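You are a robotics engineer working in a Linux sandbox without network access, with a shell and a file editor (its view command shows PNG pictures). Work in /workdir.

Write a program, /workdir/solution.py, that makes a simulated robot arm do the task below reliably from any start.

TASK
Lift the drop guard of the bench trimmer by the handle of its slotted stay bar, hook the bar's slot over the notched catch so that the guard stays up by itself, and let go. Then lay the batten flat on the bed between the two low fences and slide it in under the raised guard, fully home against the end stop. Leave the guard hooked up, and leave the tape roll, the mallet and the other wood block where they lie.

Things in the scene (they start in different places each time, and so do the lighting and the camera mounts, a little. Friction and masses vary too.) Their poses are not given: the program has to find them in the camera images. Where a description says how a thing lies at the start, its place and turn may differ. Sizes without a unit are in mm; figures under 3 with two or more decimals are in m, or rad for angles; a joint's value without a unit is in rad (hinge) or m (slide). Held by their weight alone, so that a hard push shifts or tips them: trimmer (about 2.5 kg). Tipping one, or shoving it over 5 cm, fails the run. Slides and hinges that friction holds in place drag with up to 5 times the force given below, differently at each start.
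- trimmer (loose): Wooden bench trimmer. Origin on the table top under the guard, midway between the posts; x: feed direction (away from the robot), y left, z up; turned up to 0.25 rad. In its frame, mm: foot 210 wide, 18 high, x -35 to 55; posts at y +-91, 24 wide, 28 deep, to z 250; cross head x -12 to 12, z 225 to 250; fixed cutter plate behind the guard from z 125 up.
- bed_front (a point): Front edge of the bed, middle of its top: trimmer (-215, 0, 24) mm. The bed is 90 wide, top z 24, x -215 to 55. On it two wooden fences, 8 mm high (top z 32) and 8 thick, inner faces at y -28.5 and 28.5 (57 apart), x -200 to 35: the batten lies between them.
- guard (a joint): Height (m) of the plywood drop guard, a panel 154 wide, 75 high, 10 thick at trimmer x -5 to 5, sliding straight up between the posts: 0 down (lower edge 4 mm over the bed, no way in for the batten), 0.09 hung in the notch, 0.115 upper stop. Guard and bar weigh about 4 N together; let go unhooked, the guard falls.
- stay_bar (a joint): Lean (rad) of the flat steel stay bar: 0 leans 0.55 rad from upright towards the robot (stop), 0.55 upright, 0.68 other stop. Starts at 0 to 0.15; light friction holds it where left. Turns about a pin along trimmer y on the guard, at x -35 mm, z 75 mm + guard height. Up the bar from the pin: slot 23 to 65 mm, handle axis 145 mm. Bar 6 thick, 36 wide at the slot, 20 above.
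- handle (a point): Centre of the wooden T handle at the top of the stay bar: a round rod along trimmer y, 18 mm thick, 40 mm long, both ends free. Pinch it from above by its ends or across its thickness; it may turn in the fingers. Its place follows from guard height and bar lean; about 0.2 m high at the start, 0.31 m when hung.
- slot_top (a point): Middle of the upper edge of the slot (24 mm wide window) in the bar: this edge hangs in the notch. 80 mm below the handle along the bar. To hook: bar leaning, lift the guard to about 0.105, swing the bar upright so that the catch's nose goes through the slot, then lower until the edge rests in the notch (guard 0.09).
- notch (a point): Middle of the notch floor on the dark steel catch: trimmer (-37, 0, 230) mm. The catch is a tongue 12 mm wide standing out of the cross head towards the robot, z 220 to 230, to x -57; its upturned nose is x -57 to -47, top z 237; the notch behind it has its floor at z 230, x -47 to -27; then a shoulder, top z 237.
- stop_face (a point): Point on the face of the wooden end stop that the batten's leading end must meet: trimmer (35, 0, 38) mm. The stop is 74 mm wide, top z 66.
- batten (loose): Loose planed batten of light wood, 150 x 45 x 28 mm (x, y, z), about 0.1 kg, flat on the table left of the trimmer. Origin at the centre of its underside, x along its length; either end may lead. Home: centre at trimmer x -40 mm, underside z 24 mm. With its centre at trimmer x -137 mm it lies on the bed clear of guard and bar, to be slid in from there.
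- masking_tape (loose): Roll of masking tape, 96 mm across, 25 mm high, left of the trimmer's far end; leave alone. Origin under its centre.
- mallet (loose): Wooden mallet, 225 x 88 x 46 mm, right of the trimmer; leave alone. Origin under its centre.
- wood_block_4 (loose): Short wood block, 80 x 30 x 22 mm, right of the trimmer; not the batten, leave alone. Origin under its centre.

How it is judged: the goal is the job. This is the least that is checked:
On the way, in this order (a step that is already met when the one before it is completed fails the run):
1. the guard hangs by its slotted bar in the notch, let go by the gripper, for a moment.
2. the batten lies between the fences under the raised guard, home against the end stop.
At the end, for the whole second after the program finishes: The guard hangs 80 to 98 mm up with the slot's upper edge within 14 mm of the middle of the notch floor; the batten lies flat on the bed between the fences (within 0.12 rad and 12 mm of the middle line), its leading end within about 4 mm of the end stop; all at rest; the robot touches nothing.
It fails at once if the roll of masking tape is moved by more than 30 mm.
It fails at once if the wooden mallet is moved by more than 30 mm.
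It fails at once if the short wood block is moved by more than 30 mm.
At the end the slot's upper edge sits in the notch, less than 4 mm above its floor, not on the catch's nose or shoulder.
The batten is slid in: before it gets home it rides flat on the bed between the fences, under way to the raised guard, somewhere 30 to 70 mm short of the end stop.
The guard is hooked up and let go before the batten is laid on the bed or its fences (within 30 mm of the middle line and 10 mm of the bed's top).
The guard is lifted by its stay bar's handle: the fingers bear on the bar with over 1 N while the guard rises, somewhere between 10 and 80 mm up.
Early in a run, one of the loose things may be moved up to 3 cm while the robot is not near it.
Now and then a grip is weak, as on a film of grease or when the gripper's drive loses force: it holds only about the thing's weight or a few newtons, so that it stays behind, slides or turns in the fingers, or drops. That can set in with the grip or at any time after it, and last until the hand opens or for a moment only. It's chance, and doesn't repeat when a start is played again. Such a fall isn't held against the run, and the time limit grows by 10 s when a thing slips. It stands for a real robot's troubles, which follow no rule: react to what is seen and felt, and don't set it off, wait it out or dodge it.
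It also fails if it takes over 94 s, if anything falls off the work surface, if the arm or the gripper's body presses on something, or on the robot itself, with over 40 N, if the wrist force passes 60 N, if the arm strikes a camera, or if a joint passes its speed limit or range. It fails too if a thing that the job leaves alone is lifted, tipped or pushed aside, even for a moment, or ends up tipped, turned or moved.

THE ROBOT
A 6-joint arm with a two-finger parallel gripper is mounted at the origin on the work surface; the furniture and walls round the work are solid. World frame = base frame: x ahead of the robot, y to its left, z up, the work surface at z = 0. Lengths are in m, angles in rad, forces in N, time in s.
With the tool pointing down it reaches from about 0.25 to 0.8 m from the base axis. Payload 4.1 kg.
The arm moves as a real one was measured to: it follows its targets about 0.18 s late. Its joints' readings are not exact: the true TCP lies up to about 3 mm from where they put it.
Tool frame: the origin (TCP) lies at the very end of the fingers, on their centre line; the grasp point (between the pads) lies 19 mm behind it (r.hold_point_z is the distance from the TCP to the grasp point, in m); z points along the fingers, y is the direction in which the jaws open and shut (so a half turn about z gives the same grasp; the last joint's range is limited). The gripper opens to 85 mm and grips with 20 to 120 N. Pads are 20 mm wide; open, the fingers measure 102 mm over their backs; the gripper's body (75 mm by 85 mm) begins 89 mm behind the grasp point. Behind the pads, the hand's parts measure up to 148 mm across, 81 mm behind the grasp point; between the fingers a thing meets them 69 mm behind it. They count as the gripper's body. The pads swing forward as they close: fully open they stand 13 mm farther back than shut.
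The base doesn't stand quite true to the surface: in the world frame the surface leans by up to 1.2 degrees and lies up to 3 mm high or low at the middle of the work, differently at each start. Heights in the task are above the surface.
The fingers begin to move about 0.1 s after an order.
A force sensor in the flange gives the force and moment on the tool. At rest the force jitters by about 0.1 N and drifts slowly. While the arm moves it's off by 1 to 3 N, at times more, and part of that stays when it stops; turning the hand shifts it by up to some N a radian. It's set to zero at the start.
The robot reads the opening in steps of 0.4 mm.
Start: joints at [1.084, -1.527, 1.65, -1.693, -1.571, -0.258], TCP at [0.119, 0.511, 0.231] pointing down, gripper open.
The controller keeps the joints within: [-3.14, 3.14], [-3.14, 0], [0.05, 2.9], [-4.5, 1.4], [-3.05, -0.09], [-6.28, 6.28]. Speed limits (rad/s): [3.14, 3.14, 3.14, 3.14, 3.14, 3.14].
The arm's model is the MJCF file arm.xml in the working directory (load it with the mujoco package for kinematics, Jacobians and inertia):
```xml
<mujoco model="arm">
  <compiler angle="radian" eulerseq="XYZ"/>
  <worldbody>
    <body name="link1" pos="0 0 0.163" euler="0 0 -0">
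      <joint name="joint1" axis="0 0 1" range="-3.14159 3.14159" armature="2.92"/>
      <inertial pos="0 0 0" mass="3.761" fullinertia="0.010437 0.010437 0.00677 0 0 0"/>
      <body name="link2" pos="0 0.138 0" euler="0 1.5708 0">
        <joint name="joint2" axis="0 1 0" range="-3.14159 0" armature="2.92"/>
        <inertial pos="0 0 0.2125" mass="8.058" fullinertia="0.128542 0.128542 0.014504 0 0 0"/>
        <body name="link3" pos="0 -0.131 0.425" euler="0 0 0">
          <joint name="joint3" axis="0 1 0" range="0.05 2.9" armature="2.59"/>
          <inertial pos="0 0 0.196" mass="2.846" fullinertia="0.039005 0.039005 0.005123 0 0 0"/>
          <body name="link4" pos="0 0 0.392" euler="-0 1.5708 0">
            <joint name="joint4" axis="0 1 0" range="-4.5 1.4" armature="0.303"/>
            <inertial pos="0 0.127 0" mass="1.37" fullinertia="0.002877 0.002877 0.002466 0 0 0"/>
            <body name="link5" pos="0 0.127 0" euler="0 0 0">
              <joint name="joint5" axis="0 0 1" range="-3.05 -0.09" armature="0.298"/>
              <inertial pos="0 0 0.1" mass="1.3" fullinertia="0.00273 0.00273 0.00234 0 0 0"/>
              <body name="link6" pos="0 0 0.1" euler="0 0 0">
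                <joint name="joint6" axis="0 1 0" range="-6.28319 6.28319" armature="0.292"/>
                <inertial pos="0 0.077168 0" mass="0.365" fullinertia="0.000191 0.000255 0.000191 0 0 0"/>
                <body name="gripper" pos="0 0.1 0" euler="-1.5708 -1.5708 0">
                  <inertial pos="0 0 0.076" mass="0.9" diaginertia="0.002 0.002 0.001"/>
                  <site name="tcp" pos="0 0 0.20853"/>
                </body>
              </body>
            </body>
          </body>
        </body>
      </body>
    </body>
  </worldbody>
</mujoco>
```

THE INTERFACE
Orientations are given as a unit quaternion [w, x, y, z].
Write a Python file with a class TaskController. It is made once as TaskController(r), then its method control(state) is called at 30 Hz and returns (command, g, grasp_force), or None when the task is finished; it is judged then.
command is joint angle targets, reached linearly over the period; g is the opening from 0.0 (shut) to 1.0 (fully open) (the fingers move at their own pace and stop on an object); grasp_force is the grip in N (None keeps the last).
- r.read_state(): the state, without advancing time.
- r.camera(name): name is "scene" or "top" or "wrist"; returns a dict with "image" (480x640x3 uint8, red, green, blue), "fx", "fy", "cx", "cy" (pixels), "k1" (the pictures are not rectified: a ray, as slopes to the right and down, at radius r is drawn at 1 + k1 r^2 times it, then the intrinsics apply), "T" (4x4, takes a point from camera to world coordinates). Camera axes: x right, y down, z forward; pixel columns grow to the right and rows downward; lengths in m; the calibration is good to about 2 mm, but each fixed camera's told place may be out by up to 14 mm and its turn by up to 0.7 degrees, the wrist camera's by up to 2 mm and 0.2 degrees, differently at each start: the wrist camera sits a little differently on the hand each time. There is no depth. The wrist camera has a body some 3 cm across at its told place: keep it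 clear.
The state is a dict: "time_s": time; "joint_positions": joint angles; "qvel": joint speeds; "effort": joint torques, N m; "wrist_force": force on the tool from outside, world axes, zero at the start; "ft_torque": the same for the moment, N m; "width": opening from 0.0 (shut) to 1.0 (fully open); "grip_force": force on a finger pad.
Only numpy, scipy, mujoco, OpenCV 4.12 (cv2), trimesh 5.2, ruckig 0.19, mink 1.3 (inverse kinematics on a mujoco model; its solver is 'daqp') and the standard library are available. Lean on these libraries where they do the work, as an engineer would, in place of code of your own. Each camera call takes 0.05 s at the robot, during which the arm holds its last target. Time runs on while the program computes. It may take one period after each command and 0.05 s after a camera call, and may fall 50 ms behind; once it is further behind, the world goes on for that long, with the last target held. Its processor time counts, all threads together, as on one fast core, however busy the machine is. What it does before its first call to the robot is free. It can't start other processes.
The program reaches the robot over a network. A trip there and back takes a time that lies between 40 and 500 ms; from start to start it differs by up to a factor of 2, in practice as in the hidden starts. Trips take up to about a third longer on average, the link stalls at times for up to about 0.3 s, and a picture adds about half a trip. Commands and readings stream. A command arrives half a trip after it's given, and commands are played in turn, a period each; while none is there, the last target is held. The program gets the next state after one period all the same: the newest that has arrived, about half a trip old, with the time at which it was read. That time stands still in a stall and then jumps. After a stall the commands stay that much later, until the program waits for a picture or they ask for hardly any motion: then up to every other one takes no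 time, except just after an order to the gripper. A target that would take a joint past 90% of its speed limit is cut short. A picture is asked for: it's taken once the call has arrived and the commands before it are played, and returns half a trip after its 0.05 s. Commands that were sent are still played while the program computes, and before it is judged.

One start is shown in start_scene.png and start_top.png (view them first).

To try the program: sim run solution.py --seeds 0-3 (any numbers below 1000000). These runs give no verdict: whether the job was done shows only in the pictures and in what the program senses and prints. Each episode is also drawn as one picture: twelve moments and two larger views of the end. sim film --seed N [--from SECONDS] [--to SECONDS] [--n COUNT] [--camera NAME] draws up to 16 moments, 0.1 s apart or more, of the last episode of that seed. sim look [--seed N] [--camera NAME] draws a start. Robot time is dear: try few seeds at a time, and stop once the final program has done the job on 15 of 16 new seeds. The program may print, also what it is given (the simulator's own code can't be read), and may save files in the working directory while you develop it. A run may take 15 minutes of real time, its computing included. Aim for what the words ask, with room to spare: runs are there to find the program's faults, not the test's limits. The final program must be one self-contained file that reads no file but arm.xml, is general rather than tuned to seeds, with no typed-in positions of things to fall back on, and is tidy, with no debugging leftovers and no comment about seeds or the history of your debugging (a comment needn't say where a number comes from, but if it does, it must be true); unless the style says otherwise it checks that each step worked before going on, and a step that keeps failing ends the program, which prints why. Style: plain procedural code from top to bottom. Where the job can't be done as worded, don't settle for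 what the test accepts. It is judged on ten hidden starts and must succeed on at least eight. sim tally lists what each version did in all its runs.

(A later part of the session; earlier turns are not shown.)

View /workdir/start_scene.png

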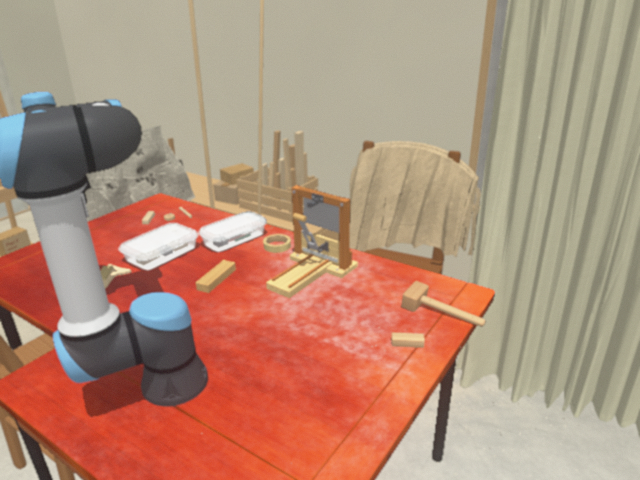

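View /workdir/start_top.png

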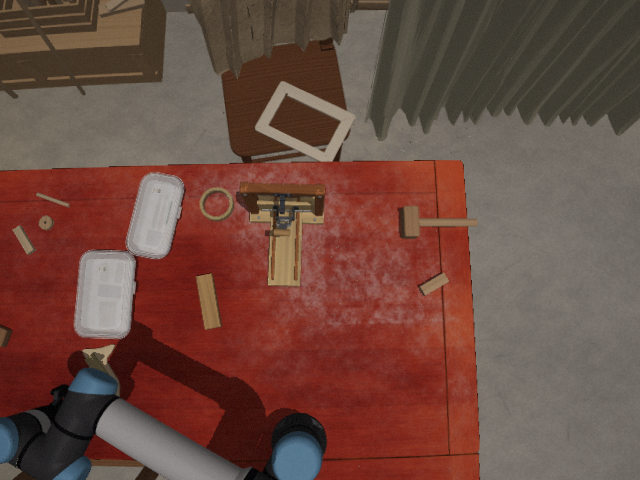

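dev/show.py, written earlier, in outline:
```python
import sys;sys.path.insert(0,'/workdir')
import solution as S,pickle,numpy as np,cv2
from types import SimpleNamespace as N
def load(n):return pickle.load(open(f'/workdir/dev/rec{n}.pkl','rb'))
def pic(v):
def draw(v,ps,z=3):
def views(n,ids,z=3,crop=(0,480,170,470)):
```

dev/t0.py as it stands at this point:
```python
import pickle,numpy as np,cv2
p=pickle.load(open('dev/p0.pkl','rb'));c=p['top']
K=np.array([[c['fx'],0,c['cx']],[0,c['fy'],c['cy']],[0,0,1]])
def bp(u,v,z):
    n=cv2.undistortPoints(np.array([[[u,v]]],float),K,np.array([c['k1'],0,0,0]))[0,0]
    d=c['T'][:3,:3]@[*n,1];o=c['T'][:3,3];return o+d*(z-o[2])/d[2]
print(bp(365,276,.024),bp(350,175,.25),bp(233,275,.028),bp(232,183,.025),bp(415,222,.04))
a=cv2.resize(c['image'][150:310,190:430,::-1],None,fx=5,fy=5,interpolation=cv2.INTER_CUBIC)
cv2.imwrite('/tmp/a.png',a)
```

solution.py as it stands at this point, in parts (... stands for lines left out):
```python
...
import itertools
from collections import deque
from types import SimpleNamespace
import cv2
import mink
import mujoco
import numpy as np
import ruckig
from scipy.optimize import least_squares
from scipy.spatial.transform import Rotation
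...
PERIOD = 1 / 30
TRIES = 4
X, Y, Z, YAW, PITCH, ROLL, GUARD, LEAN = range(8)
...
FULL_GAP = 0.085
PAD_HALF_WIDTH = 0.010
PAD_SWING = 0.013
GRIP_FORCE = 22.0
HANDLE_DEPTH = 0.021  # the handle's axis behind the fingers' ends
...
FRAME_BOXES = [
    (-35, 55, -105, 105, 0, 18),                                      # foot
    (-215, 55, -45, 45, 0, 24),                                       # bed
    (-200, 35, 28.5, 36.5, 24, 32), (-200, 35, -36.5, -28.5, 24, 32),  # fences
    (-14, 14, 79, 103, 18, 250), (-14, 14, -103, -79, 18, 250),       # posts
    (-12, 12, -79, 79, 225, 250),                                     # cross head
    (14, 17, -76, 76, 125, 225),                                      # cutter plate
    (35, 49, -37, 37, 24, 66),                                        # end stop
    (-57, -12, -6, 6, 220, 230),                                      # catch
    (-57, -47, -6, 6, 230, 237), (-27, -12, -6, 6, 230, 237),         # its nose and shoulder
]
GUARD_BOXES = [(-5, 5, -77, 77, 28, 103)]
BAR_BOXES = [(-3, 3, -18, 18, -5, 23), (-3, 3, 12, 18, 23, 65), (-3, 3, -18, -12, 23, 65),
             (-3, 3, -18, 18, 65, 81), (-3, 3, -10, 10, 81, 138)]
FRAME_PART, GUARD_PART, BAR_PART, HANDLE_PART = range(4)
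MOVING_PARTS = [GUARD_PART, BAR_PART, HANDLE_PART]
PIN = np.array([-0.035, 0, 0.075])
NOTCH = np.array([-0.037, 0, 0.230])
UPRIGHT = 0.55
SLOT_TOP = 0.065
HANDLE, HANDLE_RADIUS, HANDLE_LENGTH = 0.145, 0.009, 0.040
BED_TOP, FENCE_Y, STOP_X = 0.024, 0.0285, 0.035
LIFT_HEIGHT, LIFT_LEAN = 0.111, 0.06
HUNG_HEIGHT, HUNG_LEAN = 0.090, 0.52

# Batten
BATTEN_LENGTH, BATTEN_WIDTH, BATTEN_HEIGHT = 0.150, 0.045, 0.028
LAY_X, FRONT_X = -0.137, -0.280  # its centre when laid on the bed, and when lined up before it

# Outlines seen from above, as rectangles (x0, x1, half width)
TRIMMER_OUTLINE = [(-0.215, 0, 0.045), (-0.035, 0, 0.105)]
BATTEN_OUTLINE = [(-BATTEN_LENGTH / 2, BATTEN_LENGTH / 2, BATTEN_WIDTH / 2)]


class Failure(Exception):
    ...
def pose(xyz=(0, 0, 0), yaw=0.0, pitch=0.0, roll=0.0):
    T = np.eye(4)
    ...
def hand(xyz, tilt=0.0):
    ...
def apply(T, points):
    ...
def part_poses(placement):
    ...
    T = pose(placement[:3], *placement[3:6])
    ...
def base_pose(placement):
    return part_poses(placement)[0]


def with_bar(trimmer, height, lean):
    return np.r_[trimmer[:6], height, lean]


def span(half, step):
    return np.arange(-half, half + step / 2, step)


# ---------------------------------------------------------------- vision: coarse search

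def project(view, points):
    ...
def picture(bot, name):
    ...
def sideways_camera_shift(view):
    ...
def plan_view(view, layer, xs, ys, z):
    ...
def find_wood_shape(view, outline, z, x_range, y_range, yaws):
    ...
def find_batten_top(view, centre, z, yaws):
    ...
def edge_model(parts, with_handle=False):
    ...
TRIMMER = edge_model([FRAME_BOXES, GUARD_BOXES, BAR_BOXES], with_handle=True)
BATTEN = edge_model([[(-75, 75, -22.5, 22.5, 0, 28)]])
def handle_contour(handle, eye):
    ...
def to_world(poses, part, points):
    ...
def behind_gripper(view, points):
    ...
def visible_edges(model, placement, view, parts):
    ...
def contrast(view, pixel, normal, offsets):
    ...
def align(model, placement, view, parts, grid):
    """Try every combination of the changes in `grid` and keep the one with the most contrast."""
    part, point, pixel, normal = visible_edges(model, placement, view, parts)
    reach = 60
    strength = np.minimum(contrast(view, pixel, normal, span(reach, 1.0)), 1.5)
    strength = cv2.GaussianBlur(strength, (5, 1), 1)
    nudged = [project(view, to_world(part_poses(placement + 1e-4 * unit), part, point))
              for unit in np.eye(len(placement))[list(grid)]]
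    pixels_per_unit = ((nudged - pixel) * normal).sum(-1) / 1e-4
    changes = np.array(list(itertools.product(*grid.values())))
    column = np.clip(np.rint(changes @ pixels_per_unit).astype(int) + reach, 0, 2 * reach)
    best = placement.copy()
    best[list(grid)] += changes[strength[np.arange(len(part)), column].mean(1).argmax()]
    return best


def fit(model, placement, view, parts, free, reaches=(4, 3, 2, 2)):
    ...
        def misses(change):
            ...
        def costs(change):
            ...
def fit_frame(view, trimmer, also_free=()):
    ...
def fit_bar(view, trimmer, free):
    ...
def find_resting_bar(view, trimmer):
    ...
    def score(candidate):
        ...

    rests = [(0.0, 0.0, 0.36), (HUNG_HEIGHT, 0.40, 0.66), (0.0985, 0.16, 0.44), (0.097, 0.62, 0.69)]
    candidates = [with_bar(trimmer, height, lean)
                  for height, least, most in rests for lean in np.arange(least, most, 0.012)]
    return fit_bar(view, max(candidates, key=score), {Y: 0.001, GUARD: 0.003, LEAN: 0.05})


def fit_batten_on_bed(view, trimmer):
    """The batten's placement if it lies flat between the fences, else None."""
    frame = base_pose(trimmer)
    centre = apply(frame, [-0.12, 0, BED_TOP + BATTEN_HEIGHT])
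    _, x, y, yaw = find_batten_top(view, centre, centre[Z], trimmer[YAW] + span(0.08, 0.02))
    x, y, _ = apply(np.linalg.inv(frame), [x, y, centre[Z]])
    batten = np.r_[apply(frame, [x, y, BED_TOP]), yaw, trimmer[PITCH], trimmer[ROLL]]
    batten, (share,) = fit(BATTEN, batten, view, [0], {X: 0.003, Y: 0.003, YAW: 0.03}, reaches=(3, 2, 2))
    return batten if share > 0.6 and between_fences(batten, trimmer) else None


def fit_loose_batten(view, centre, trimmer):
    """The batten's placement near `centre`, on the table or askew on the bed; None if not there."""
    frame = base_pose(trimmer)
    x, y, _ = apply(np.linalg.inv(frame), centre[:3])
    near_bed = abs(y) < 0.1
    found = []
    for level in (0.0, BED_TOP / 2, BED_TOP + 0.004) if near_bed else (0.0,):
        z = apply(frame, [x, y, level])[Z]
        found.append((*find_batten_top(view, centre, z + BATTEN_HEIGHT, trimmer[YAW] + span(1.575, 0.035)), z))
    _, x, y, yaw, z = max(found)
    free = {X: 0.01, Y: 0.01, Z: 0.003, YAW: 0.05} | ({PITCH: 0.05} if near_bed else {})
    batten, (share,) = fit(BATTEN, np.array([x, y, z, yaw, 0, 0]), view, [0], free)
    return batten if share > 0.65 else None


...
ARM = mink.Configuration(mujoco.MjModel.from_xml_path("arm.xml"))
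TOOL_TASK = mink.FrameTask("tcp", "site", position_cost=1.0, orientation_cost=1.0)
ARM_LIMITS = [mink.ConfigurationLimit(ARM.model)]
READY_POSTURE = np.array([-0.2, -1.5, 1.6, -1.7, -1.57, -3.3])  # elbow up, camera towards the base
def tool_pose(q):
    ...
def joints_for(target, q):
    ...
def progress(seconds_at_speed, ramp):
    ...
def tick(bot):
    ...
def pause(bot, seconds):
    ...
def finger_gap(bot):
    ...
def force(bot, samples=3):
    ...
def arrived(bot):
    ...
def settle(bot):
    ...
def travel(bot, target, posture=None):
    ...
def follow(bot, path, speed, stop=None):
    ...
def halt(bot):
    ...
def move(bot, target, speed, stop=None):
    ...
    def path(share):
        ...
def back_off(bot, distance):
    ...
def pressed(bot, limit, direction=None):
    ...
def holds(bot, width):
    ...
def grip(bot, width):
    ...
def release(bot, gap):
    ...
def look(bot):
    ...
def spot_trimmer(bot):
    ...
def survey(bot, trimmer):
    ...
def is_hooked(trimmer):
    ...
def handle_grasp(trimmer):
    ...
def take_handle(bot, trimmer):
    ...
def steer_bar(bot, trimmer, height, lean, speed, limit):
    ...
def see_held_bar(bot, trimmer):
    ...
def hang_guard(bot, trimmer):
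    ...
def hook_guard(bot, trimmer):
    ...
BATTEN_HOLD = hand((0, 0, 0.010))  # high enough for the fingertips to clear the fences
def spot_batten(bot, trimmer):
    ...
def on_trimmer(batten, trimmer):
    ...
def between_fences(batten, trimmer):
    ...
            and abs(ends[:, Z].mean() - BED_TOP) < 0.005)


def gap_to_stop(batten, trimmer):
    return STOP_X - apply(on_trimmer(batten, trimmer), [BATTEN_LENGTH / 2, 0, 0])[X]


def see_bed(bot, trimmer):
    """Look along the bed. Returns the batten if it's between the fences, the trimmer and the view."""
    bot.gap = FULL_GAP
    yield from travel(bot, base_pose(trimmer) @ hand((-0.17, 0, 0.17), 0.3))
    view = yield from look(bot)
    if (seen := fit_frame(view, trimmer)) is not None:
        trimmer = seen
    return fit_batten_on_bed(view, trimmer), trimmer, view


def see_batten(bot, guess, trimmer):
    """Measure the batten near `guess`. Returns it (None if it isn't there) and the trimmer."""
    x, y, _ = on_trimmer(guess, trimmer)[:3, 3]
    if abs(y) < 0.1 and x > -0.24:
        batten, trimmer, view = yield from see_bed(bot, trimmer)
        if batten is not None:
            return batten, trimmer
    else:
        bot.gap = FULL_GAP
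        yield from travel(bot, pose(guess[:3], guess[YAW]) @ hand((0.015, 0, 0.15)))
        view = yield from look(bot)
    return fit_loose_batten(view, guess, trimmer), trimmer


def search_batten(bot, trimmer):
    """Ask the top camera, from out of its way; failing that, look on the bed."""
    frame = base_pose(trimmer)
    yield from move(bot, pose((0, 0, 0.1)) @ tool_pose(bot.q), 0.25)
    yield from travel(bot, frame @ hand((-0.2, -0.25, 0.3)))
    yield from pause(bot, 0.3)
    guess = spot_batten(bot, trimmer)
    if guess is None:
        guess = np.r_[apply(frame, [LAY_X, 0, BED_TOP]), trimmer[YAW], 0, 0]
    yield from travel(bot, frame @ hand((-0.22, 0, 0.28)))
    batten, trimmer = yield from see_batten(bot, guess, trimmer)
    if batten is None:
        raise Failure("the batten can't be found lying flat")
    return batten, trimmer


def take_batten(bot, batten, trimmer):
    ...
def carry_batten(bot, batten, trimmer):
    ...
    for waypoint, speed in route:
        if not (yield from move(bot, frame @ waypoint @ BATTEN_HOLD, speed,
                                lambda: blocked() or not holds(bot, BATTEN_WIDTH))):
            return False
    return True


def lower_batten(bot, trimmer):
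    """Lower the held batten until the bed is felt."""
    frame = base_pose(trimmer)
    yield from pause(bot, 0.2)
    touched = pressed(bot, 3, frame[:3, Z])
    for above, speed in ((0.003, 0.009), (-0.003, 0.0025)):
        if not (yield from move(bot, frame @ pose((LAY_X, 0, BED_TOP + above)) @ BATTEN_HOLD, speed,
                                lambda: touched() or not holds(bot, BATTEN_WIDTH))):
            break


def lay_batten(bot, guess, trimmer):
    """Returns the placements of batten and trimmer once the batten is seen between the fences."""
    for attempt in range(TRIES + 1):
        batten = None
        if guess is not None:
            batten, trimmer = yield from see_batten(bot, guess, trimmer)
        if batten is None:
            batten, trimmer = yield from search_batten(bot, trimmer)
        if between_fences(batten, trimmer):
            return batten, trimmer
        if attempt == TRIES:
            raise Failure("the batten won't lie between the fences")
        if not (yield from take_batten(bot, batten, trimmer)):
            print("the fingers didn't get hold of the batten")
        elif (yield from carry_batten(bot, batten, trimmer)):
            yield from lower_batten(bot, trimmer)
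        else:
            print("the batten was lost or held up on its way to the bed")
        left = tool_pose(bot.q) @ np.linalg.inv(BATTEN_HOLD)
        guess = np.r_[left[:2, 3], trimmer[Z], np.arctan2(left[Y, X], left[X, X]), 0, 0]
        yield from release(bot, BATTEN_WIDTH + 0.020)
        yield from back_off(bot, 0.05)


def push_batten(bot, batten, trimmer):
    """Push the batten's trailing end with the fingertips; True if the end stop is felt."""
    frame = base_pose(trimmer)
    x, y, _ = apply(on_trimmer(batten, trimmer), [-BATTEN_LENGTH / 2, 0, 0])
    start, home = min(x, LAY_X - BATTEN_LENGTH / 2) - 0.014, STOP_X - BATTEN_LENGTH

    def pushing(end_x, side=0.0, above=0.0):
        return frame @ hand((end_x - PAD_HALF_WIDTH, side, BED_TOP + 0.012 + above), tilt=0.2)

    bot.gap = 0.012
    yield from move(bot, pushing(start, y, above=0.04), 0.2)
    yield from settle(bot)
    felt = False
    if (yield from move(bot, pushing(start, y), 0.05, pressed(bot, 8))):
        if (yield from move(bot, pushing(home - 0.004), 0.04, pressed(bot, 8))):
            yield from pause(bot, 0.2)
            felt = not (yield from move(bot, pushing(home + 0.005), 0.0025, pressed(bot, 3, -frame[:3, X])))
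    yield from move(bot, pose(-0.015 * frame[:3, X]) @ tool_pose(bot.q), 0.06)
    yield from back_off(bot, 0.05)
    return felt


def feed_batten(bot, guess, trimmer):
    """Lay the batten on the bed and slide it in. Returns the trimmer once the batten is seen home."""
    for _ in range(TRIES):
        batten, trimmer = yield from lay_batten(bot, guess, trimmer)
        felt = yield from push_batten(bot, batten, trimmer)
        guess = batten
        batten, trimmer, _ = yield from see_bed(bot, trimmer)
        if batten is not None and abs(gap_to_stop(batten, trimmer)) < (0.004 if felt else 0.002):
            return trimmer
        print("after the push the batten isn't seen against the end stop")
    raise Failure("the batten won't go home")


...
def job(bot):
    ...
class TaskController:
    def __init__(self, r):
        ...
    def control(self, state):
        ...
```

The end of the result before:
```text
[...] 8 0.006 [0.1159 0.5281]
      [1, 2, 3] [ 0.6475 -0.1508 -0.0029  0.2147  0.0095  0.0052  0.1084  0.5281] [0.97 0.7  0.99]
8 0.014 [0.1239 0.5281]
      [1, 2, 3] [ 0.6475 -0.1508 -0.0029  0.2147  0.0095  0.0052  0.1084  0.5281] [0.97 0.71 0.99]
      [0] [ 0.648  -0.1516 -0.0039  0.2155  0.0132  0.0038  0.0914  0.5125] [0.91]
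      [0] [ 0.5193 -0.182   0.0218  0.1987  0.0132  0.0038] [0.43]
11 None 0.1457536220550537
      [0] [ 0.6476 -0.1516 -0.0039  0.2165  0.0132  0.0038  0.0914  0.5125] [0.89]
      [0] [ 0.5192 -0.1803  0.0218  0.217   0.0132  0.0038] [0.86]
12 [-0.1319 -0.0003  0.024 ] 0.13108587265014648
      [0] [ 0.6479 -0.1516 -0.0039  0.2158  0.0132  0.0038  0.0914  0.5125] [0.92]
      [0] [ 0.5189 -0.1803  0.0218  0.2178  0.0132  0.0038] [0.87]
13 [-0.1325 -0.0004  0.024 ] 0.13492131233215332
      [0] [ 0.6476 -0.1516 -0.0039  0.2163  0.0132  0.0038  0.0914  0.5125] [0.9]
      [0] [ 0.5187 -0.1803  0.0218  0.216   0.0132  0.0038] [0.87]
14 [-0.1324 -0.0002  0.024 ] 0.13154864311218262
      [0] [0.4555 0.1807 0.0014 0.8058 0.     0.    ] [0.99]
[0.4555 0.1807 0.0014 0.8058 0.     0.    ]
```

```bash
cd /workdir; cat > /tmp/ed.py <<'E'
s=open('solution.py').read()
def rep(a,b,n=1):
    global s
    assert s.count(a)>=1,a
    s=s.replace(a,b)
def between(a,b,new):
    global s
    i=s.index(a);j=s.index(b,i);s=s[:i]+new+s[j:]
between("def fit_batten_on_bed","def fit_loose_batten",'''def fit_batten_on_bed(view, trimmer, x, reach):
    """The batten's placement if it lies flat between the fences within `reach` of x, else None."""
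    local = dict(view, T=np.linalg.inv(base_pose(trimmer)) @ view["T"],
                 tool=np.linalg.inv(base_pose(trimmer)) @ view["tool"])
    grid = {X: span(reach, 0.001), Y: span(0.005, 0.0005), YAW: span(0.06, 0.01)}
    batten = align(BATTEN, np.array([x, 0, BED_TOP, 0, 0, 0]), local, [0], grid)
    batten, (share,) = fit(BATTEN, batten, local, [0], {X: 0.003, Y: 0.003, YAW: 0.03}, reaches=(2, 2))
    return batten, share


''')
rep("strength = np.minimum(contrast(view, pixel, normal, span(reach, 1.0)), 1.5)","strength = np.minimum(contrast(view, pixel, normal, span(reach, 1.0)), CL)")
rep("TRIES = 4","TRIES = 4;CL=1.5")
open('/tmp/sol_r.py','w').write(s)
E
python /tmp/ed.py; cd dev; cat > t3.py <<'E'
import sys;sys.path.insert(0,'/tmp')
import sol_r;sys.modules['solution']=sol_r
from show import *
R=load(1)
F={f[0]:f[1] for f in R['fits'] if len(f[1])==8}
vs={i:pic(R['views'][i]) for i in (11,12,13,14)}
P={i:S.fit_frame(v,F[i]) for i,v in vs.items()}
out=[]
for cl in (1.5,.8,.5):
    S.CL=cl
    for i,v in vs.items():
        b,s=S.fit_batten_on_bed(v,P[i],-.137,.03);print(cl,i,b,s)
        if cl==.8 and i<14:out.append(draw(v,[np.r_[S.apply(S.base_pose(P[i]),b[:3]),P[i][3]+b[3],P[i][4:6]]],6)[110*6:330*6,255*6:375*6])
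cv2.imwrite('/tmp/a.png',np.hstack(out))
E
python t3.py
```

View /tmp/a.png

```text
1.5 11 [-0.1327 -0.0019  0.024  -0.0284  0.      0.    ] 0.46835443037974683
1.5 12 [-0.132  -0.0019  0.024  -0.0263  0.      0.    ] 0.6582278481012658
1.5 13 [-0.1326 -0.0017  0.024  -0.0217  0.      0.    ] 0.7088607594936709
1.5 14 [-0.1325 -0.0015  0.024  -0.0221  0.      0.    ] 0.6962025316455697
0.8 11 [-0.1357 -0.0001  0.024   0.0001  0.      0.    ] 0.9113924050632911
0.8 12 [-0.1319 -0.0003  0.024   0.0001  0.      0.    ] 0.8607594936708861
0.8 13 [-0.1325 -0.0004  0.024   0.0018  0.      0.    ] 0.8860759493670886
0.8 14 [-0.1324 -0.0003  0.024   0.0003  0.      0.    ] 0.8607594936708861
0.5 11 [-0.1357 -0.0001  0.024   0.0001  0.      0.    ] 0.9113924050632911
0.5 12 [-0.1319 -0.0003  0.024   0.0001  0.      0.    ] 0.8607594936708861
0.5 13 [-0.1325 -0.0004  0.024   0.0018  0.      0.    ] 0.8734177215189873
0.5 14 [-0.1324 -0.0003  0.024   0.0003  0.      0.    ] 0.8607594936708861
```

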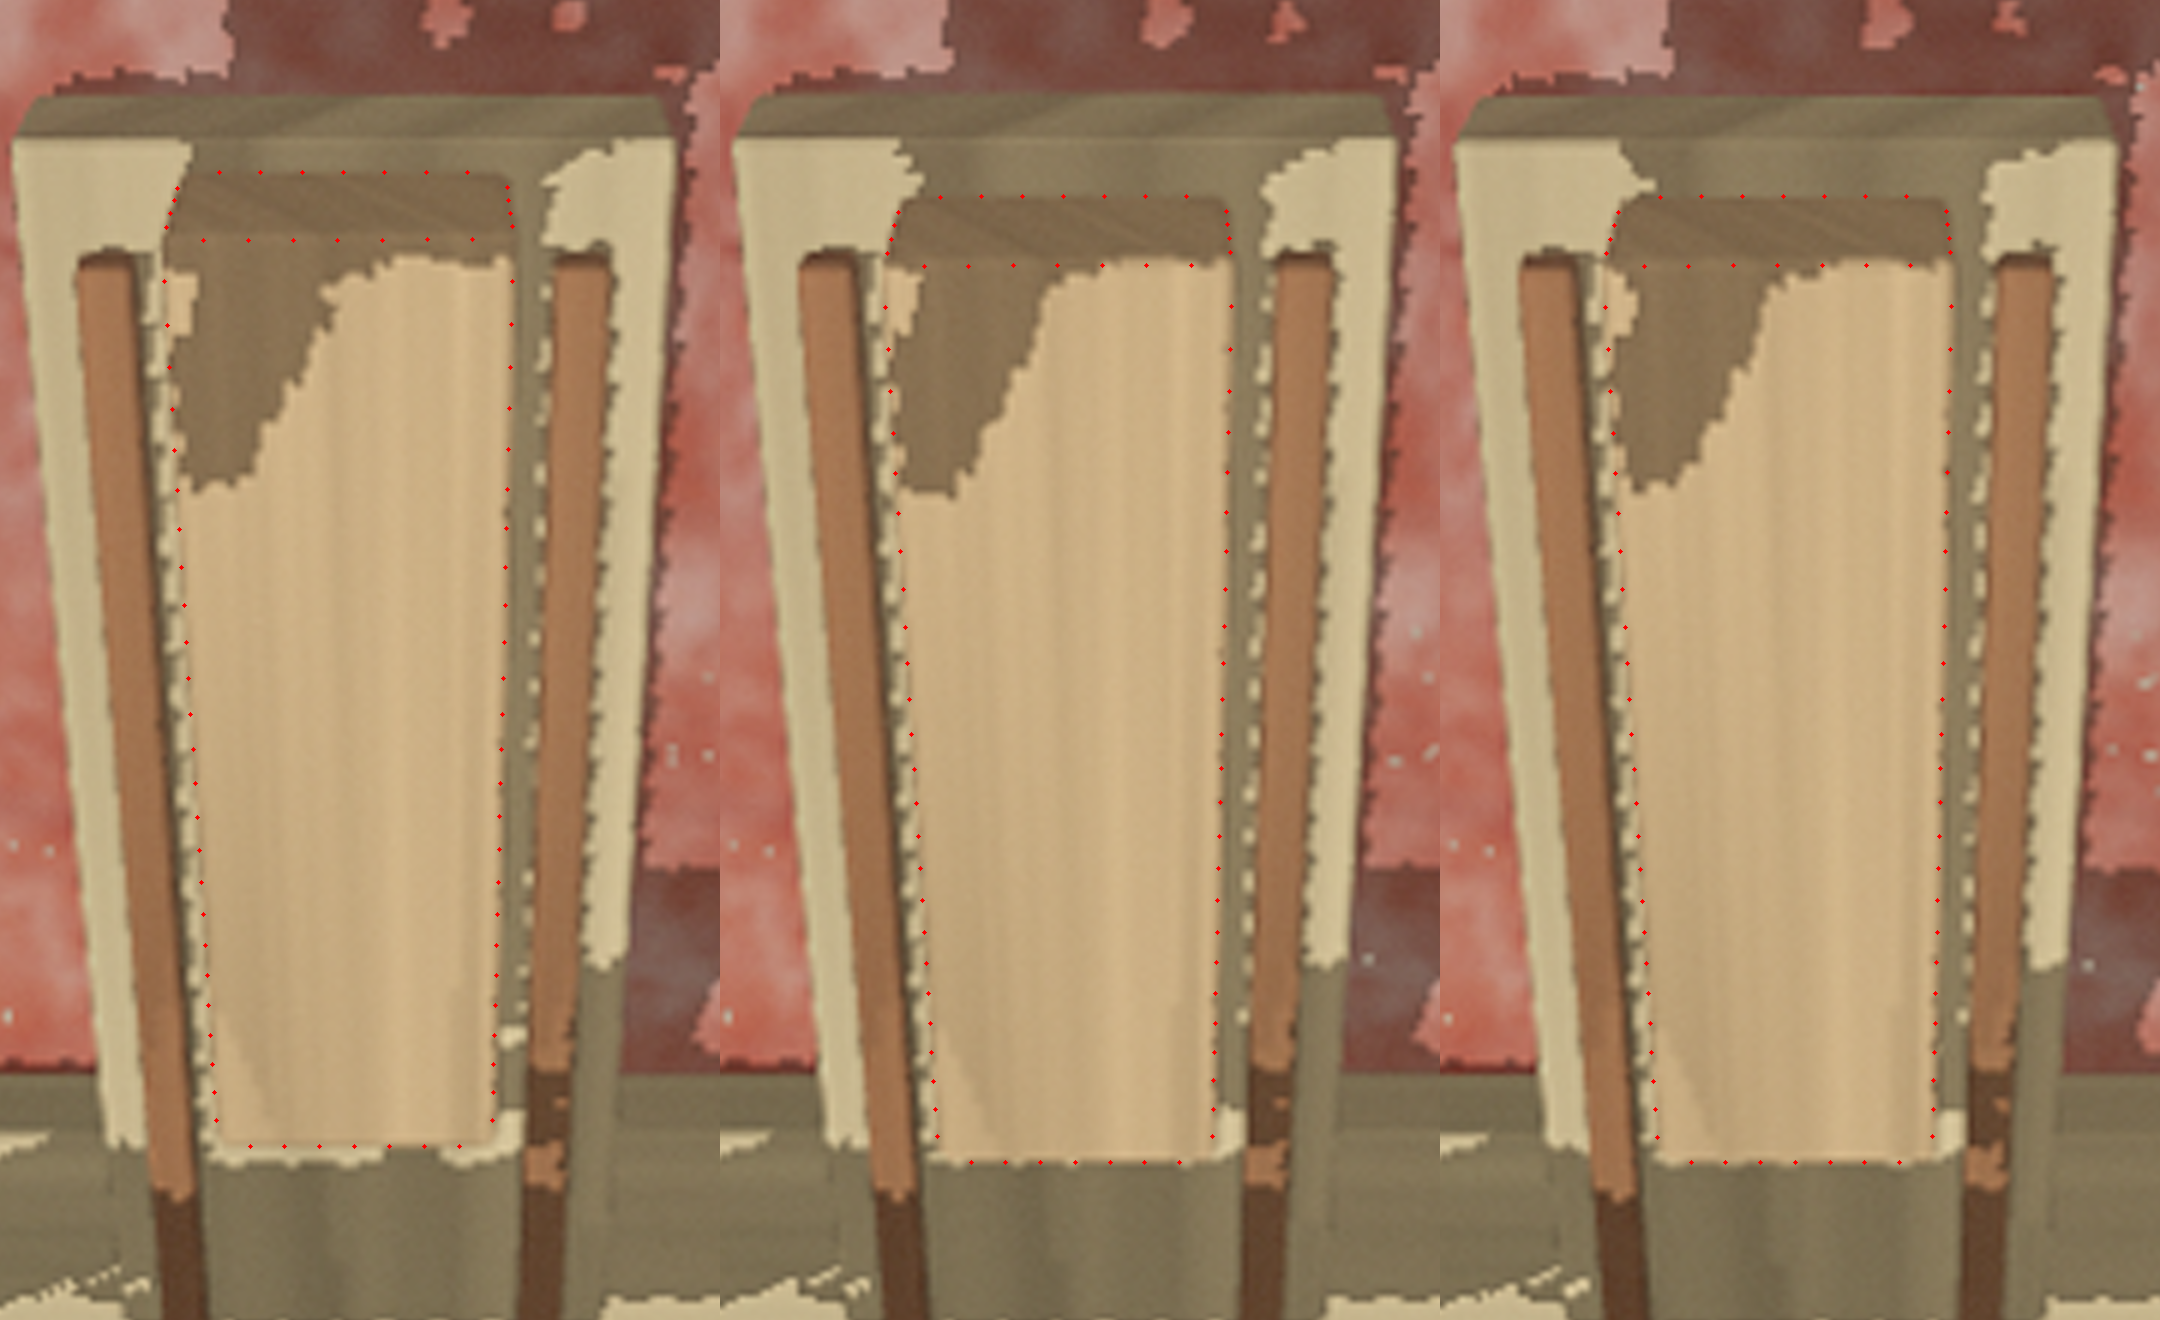

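```bash
cd /workdir; cat > dev/edlib.py <<'E'
class Ed:
    def __enter__(s): s.t=open('/workdir/solution.py').read();return s
    def __exit__(s,e,*a):
        if e is None: open('/workdir/solution.py','w').write(s.t)
    def rep(s,a,b):
        assert a in s.t,a
        s.t=s.t.replace(a,b)
    def between(s,a,b,new):
        i=s.t.index(a);j=s.t.index(b,i);s.t=s.t[:i]+new+s.t[j:]
E
cd dev; python - <<'E'
from edlib import *
with Ed() as e:
    e.rep("span(reach, 1.0)), 1.5)","span(reach, 1.0)), 0.7)")
    e.between("def fit_batten_on_bed","def fit_loose_batten",'''def fit_batten_on_bed(view, trimmer, x):
    """The batten's placement if it lies flat between the fences with its centre near x, else None."""
    frame = base_pose(trimmer)
    local = view | {key: np.linalg.inv(frame) @ view[key] for key in ("T", "tool")}
    grid = {X: span(0.03, 0.001), Y: span(0.006, 0.0005), YAW: span(0.07, 0.01)}
    batten = align(BATTEN, np.array([x, 0, BED_TOP, 0, 0, 0]), local, [0], grid)
    batten, (share,) = fit(BATTEN, batten, local, [0], {X: 0.003, Y: 0.003, YAW: 0.03}, reaches=(2, 2))
    batten = placed_on(trimmer, batten[:3], batten[YAW])
    return batten if share > 0.7 and between_fences(batten, trimmer) else None


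''')
    e.rep('''def span(half''','''def placed_on(trimmer, xyz, yaw=0.0):
    """The placement of a thing that lies flat at this place in the trimmer's frame."""
    return np.r_[apply(base_pose(trimmer), xyz), trimmer[YAW] + yaw, trimmer[PITCH], trimmer[ROLL]]


def span(half''')
    e.rep("def see_bed(bot, trimmer):","def see_bed(bot, trimmer, x):")
    e.rep("Returns the batten if it's between the fences, the trimmer and the view.","Returns the batten if it's between the fences near x, the trimmer, the view.")
    e.rep("fit_batten_on_bed(view, trimmer), trimmer, view","fit_batten_on_bed(view, trimmer, x), trimmer, view")
    e.rep("view = yield from see_bed(bot, trimmer)","view = yield from see_bed(bot, trimmer, x)")
    e.rep("np.r_[apply(frame, [LAY_X, 0, BED_TOP]), trimmer[YAW], 0, 0]","placed_on(trimmer, [LAY_X, 0, BED_TOP])")
    e.between("def lower_batten","def push_batten",'''def lower_batten(bot, trimmer):
    """Lower the held batten; True if it's felt to touch at the height of the bed."""
    frame = base_pose(trimmer)
    yield from pause(bot, 0.2)
    touched = pressed(bot, 3, frame[:3, Z])

    def lower_to(height, speed):
        return move(bot, frame @ pose((LAY_X, 0, height)) @ BATTEN_HOLD, speed,
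                    lambda: touched() or not holds(bot, BATTEN_WIDTH))

    return ((yield from lower_to(BED_TOP + 0.004, 0.009))
            and not (yield from lower_to(BED_TOP - 0.004, 0.003)) and holds(bot, BATTEN_WIDTH))


def lay_batten(bot, guess, trimmer):
    """Returns the placements of batten and trimmer once the batten lies between the fences."""
    for attempt in range(TRIES + 1):
        batten = None
        if guess is not None:
            batten, trimmer = yield from see_batten(bot, guess, trimmer)
        if batten is None:
            batten, trimmer = yield from search_batten(bot, trimmer)
        if between_fences(batten, trimmer):
            return batten, trimmer
        if attempt == TRIES:
            raise Failure("the batten won't lie between the fences")

        laid = ((yield from take_batten(bot, batten, trimmer))
                and (yield from carry_batten(bot, batten, trimmer))
                and (yield from lower_batten(bot, trimmer)))
        left = tool_pose(bot.q) @ np.linalg.inv(BATTEN_HOLD)
        guess = np.r_[left[:2, 3], trimmer[Z], np.arctan2(left[Y, X], left[X, X]), 0, 0]
        yield from release(bot, BATTEN_WIDTH + 0.020)
        yield from back_off(bot, 0.05)
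        if laid:
            batten, trimmer, _ = yield from see_bed(bot, trimmer, LAY_X)
            return (placed_on(trimmer, [LAY_X, 0, BED_TOP]) if batten is None else batten), trimmer
        print("the batten was missed, slipped or met something: looking for it again")


''')
    e.between("        guess = batten\n        batten, trimmer, _","    raise Failure(\"the batten won't go home",'''        batten, trimmer, _ = yield from see_bed(bot, trimmer, HOME_X)
        if felt if batten is None else abs(gap_to_stop(batten, trimmer)) < (0.004 if felt else 0.002):
            return trimmer
        print("after the push the batten isn't against the end stop")
        guess = placed_on(trimmer, [HOME_X, 0, BED_TOP]) if batten is None else batten
''')
    e.rep("LAY_X, FRONT_X = -0.137, -0.280  # its centre when laid on the bed, and when lined up before it\n","FRONT_X, LAY_X, HOME_X = -0.280, -0.137, -0.040  # its centre: before the bed, laid on it, home\n")
E
cd ..; sim run dev/wrap.py --seeds 1-2
```

```text
seed 1: ran (55.6 s, 1.83 s of it while the program computed)
  peaks (forces smoothed over 0.04 s; joint_speed as a share of its limit): {'wrist_N': 10.28, 'joint_speed': 0.69}
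  printed:
       v3 fit [0] [ 0.6562 -0.133  -0.0031  0.2161  0.0124  0.0049  0.      0.    ] [0.84]
       v3 fit [1, 2, 3] [ 0.6562 -0.1329 -0.0031  0.2161  0.0124  0.0049  0.0006  0.1186] [0.79 0.98 0.96]
       v4 fit [0] [ 0.6474 -0.1511 -0.0031  0.2174  0.0124  0.0049  0.0006  0.1186] [0.88]
       v4 fit [1, 2, 3] [ 0.6474 -0.1511 -0.0031  0.2174  0.0124  0.0049  0.0002  0.1195] [0.94 0.75 0.96]
       v5 fit [0] [ 0.6473 -0.1514 -0.0031  0.2158  0.0124  0.0049  0.0002  0.1195] [0.88]
       v5 fit [1, 2, 3] [ 0.6473 -0.1512 -0.0031  0.2158  0.0124  0.0049  0.0001  0.1218] [0.99 0.86 0.99]
    8.9-9.6 grip -> True
    9.6-12.0 steer_bar -> True
       v6 fit [1, 2, 3] [ 0.6473 -0.151  -0.0031  0.2158  0.0124  0.0049  0.1106  0.06  ] [0.86 0.77 0.97]
    12.0-12.5 see_held_bar -> [ 0.6473 -0.1512 -0.0031  0.2158  0.0124  0.0049  0.111   0.06  ]
    12.5-15.4 steer_bar -> True
       v7 fit [1, 2, 3] [ 0.6473 -0.1509 -0.0031  0.2158  0.0124  0.0049  0.1095  0.52  ] [0.97 0.7  1.  ]
    15.4-15.8 see_held_bar -> [ 0.6473 -0.1512 -0.0031  0.2158  0.0124  0.0049  0.111   0.52  ]
    15.8-17.9 steer_bar -> True
       v8 fit [0] [ 0.6472 -0.1513 -0.0032  0.2159  0.015   0.0048  0.0006  0.1186] [0.76]
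       v8 fit [1, 2, 3] [ 0.6472 -0.1513 -0.0032  0.2159  0.015   0.0048  0.0907  0.5108] [0.82 0.86 0.98]
    0.0-20.9 hook_guard -> [ 0.6472 -0.1513 -0.0032  0.2159  0.015   0.0048  0.0907  0.5108]
       v9 fit [0] [0.4556 0.1806 0.0011 0.8073 0.     0.    ] [0.99]
    26.7-27.4 grip -> True
    27.4-34.2 carry_batten -> True
    34.2-38.0 lower_batten -> True
       v10 fit [0] [ 0.6474 -0.1516 -0.0032  0.2158  0.015   0.0048  0.0907  0.5108] [0.88]
       v10 fit [0] [-0.136   0.0001  0.024  -0.0006  0.      0.    ] [0.96]
    40.5-50.8 push_batten -> True
       v11 fit [0] [ 0.6475 -0.1516 -0.0032  0.2159  0.015   0.0048  0.0907  0.5108] [0.9]
       v11 fit [0] [-0.0404 -0.0001  0.024   0.0008  0.      0.    ] [0.8]
       gap_to_stop 0.0004210053533789948
       v12 fit [0] [ 0.6475 -0.1513 -0.003   0.2157  0.0128  0.0049  0.0907  0.5108] [0.88]
       v12 fit [1, 2, 3] [ 0.6475 -0.1513 -0.003   0.2157  0.0128  0.0049  0.0913  0.5084] [0.77 0.84 1.  ]
    done: the guard is hooked up and the batten is home
    saved 3
seed 2: ran (50.29 s, 1.54 s of it while the program computed)
  peaks (forces smoothed over 0.04 s; joint_speed as a share of its limit): {'wrist_N': 11.33, 'joint_speed': 0.69}
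  printed:
       v3 fit [0] [ 0.6821 -0.0273 -0.0012 -0.2136 -0.0048  0.0176  0.      0.    ] [0.86]
       v3 fit [1, 2, 3] [ 0.6821 -0.0272 -0.0012 -0.2136 -0.0048  0.0176 -0.0004  0.0599] [0.89 0.89 1.  ]
       v4 fit [0] [ 0.6818 -0.0277 -0.0012 -0.215  -0.0048  0.0176 -0.0004  0.0599] [0.92]
       v4 fit [1, 2, 3] [ 0.6818 -0.0279 -0.0012 -0.215  -0.0048  0.0176  0.0001  0.0611] [0.89 0.92 0.97]
    6.8-7.4 grip -> True
    7.4-9.9 steer_bar -> True
       v5 fit [1, 2, 3] [ 0.6818 -0.0275 -0.0012 -0.215  -0.0048  0.0176  0.1105  0.06  ] [0.51 0.7  1.  ]
    9.9-10.4 see_held_bar -> [ 0.6818 -0.0279 -0.0012 -0.215  -0.0048  0.0176  0.111   0.06  ]
    10.4-13.2 steer_bar -> True
       v6 fit [1, 2, 3] [ 0.6818 -0.0273 -0.0012 -0.215  -0.0048  0.0176  0.1106  0.52  ] [0.97 0.73 0.97]
    13.2-13.7 see_held_bar -> [ 0.6818 -0.0279 -0.0012 -0.215  -0.0048  0.0176  0.111   0.52  ]
    13.7-15.6 steer_bar -> True
       v7 fit [0] [ 0.6819 -0.0272 -0.0018 -0.213   0.0018  0.0183 -0.0004  0.0599] [0.78]
       v7 fit [1, 2, 3] [ 0.6819 -0.0273 -0.0018 -0.213   0.0018  0.0183  0.0906  0.5115] [0.78 0.83 1.  ]
    0.0-18.7 hook_guard -> [ 0.6819 -0.0273 -0.0018 -0.213   0.0018  0.0183  0.0906  0.5115]
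       v8 fit [0] [0.4566 0.2829 0.0056 0.1603 0.     0.    ] [1.]
    23.9-24.5 grip -> True
    24.5-30.6 carry_batten -> True
    30.6-33.4 lower_batten -> True
       v9 fit [0] [ 0.6817 -0.0283 -0.0018 -0.2138  0.0018  0.0183  0.0906  0.5115] [0.94]
       v9 fit [0] [-0.1359  0.0015  0.024   0.0011  0.      0.    ] [0.9]
    35.9-45.7 push_batten -> True
       v10 fit [0] [ 0.6814 -0.0283 -0.0018 -0.2143  0.0018  0.0183  0.0906  0.5115] [0.92]
       v10 fit [0] [-0.0383 -0.0003  0.024   0.0045  0.      0.    ] [0.75]
       gap_to_stop -0.0017199606143603746
       v11 fit [0] [ 0.6824 -0.0274 -0.0018 -0.2136 -0.0015  0.018   0.0906  0.5115] [0.89]
       v11 fit [1, 2, 3] [ 0.6824 -0.0275 -0.0018 -0.2136 -0.0015  0.018   0.091   0.507 ] [0.79 0.87 1.  ]
    done: the guard is hooked up and the batten is home
    saved 2
seed 1 drawn, picture: /workdir/pics/film_7_1.png
seed 2 drawn, picture: /workdir/pics/film_7_2.png
2 run
```

View /workdir/pics/film_7_2.png

```bash
cd /workdir/dev; python -c "
from show import *
views(2,[9,10]);forces(2,13.6,16.2,3);print();forces(2,30.6,34,3);print();forces(2,38,45.7,3)"
```

View /tmp/a.png

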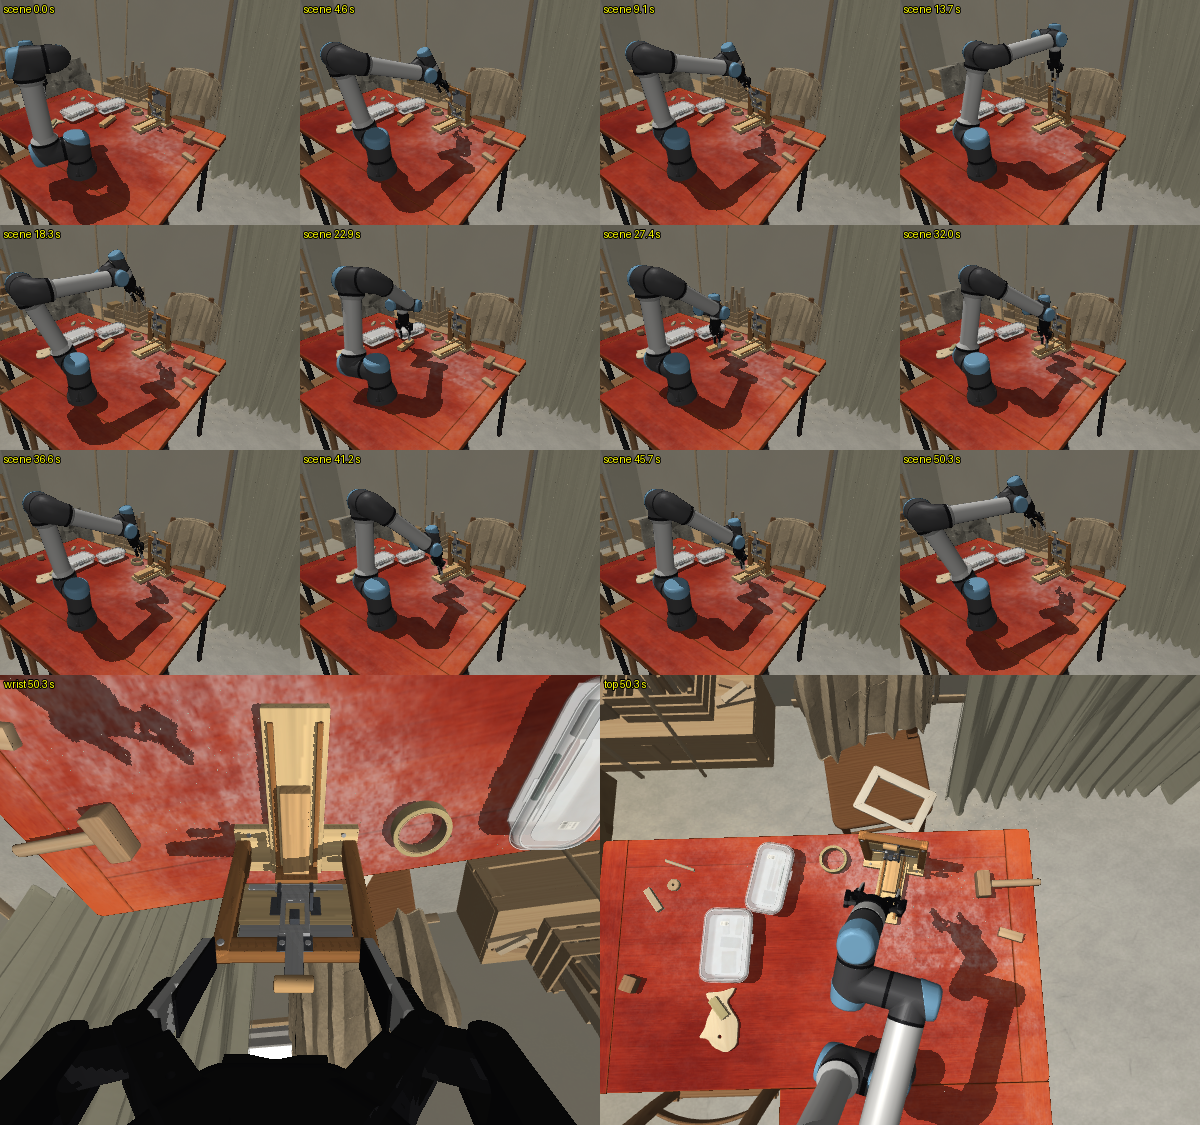

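```text
Traceback (most recent call last):
  File "<string>", line 3, in <module>
    views(2,[9,10]);forces(2,13.6,16.2,3);print();forces(2,30.6,34,3);print();forces(2,38,45.7,3)
    ~~~~~^^^^^^^^^^
  File "/workdir/dev/show.py", line 18, in views
    out.append(draw(R['views'][i],ps.values(),z)[crop[0]*z:crop[1]*z,crop[2]*z:crop[3]*z])
               ~~~~^^^^^^^^^^^^^^^^^^^^^^^^^^^^^
  File "/workdir/dev/show.py", line 11, in draw
    k,P,uv,n=S.visible_edges(S.TRIMMER if len(p)==8 else S.BATTEN,p,v,[0,1,2,3])
             ~~~~~~~~~~~~~~~^^^^^^^^^^^^^^^^^^^^^^^^^^^^^^^^^^^^^^^^^^^^^^^^^^^^
  File "/workdir/solution.py", line 292, in visible_edges
    raise Failure("the wrist camera doesn't have the work in sight")
solution.Failure: the wrist camera doesn't have the work in sight
```

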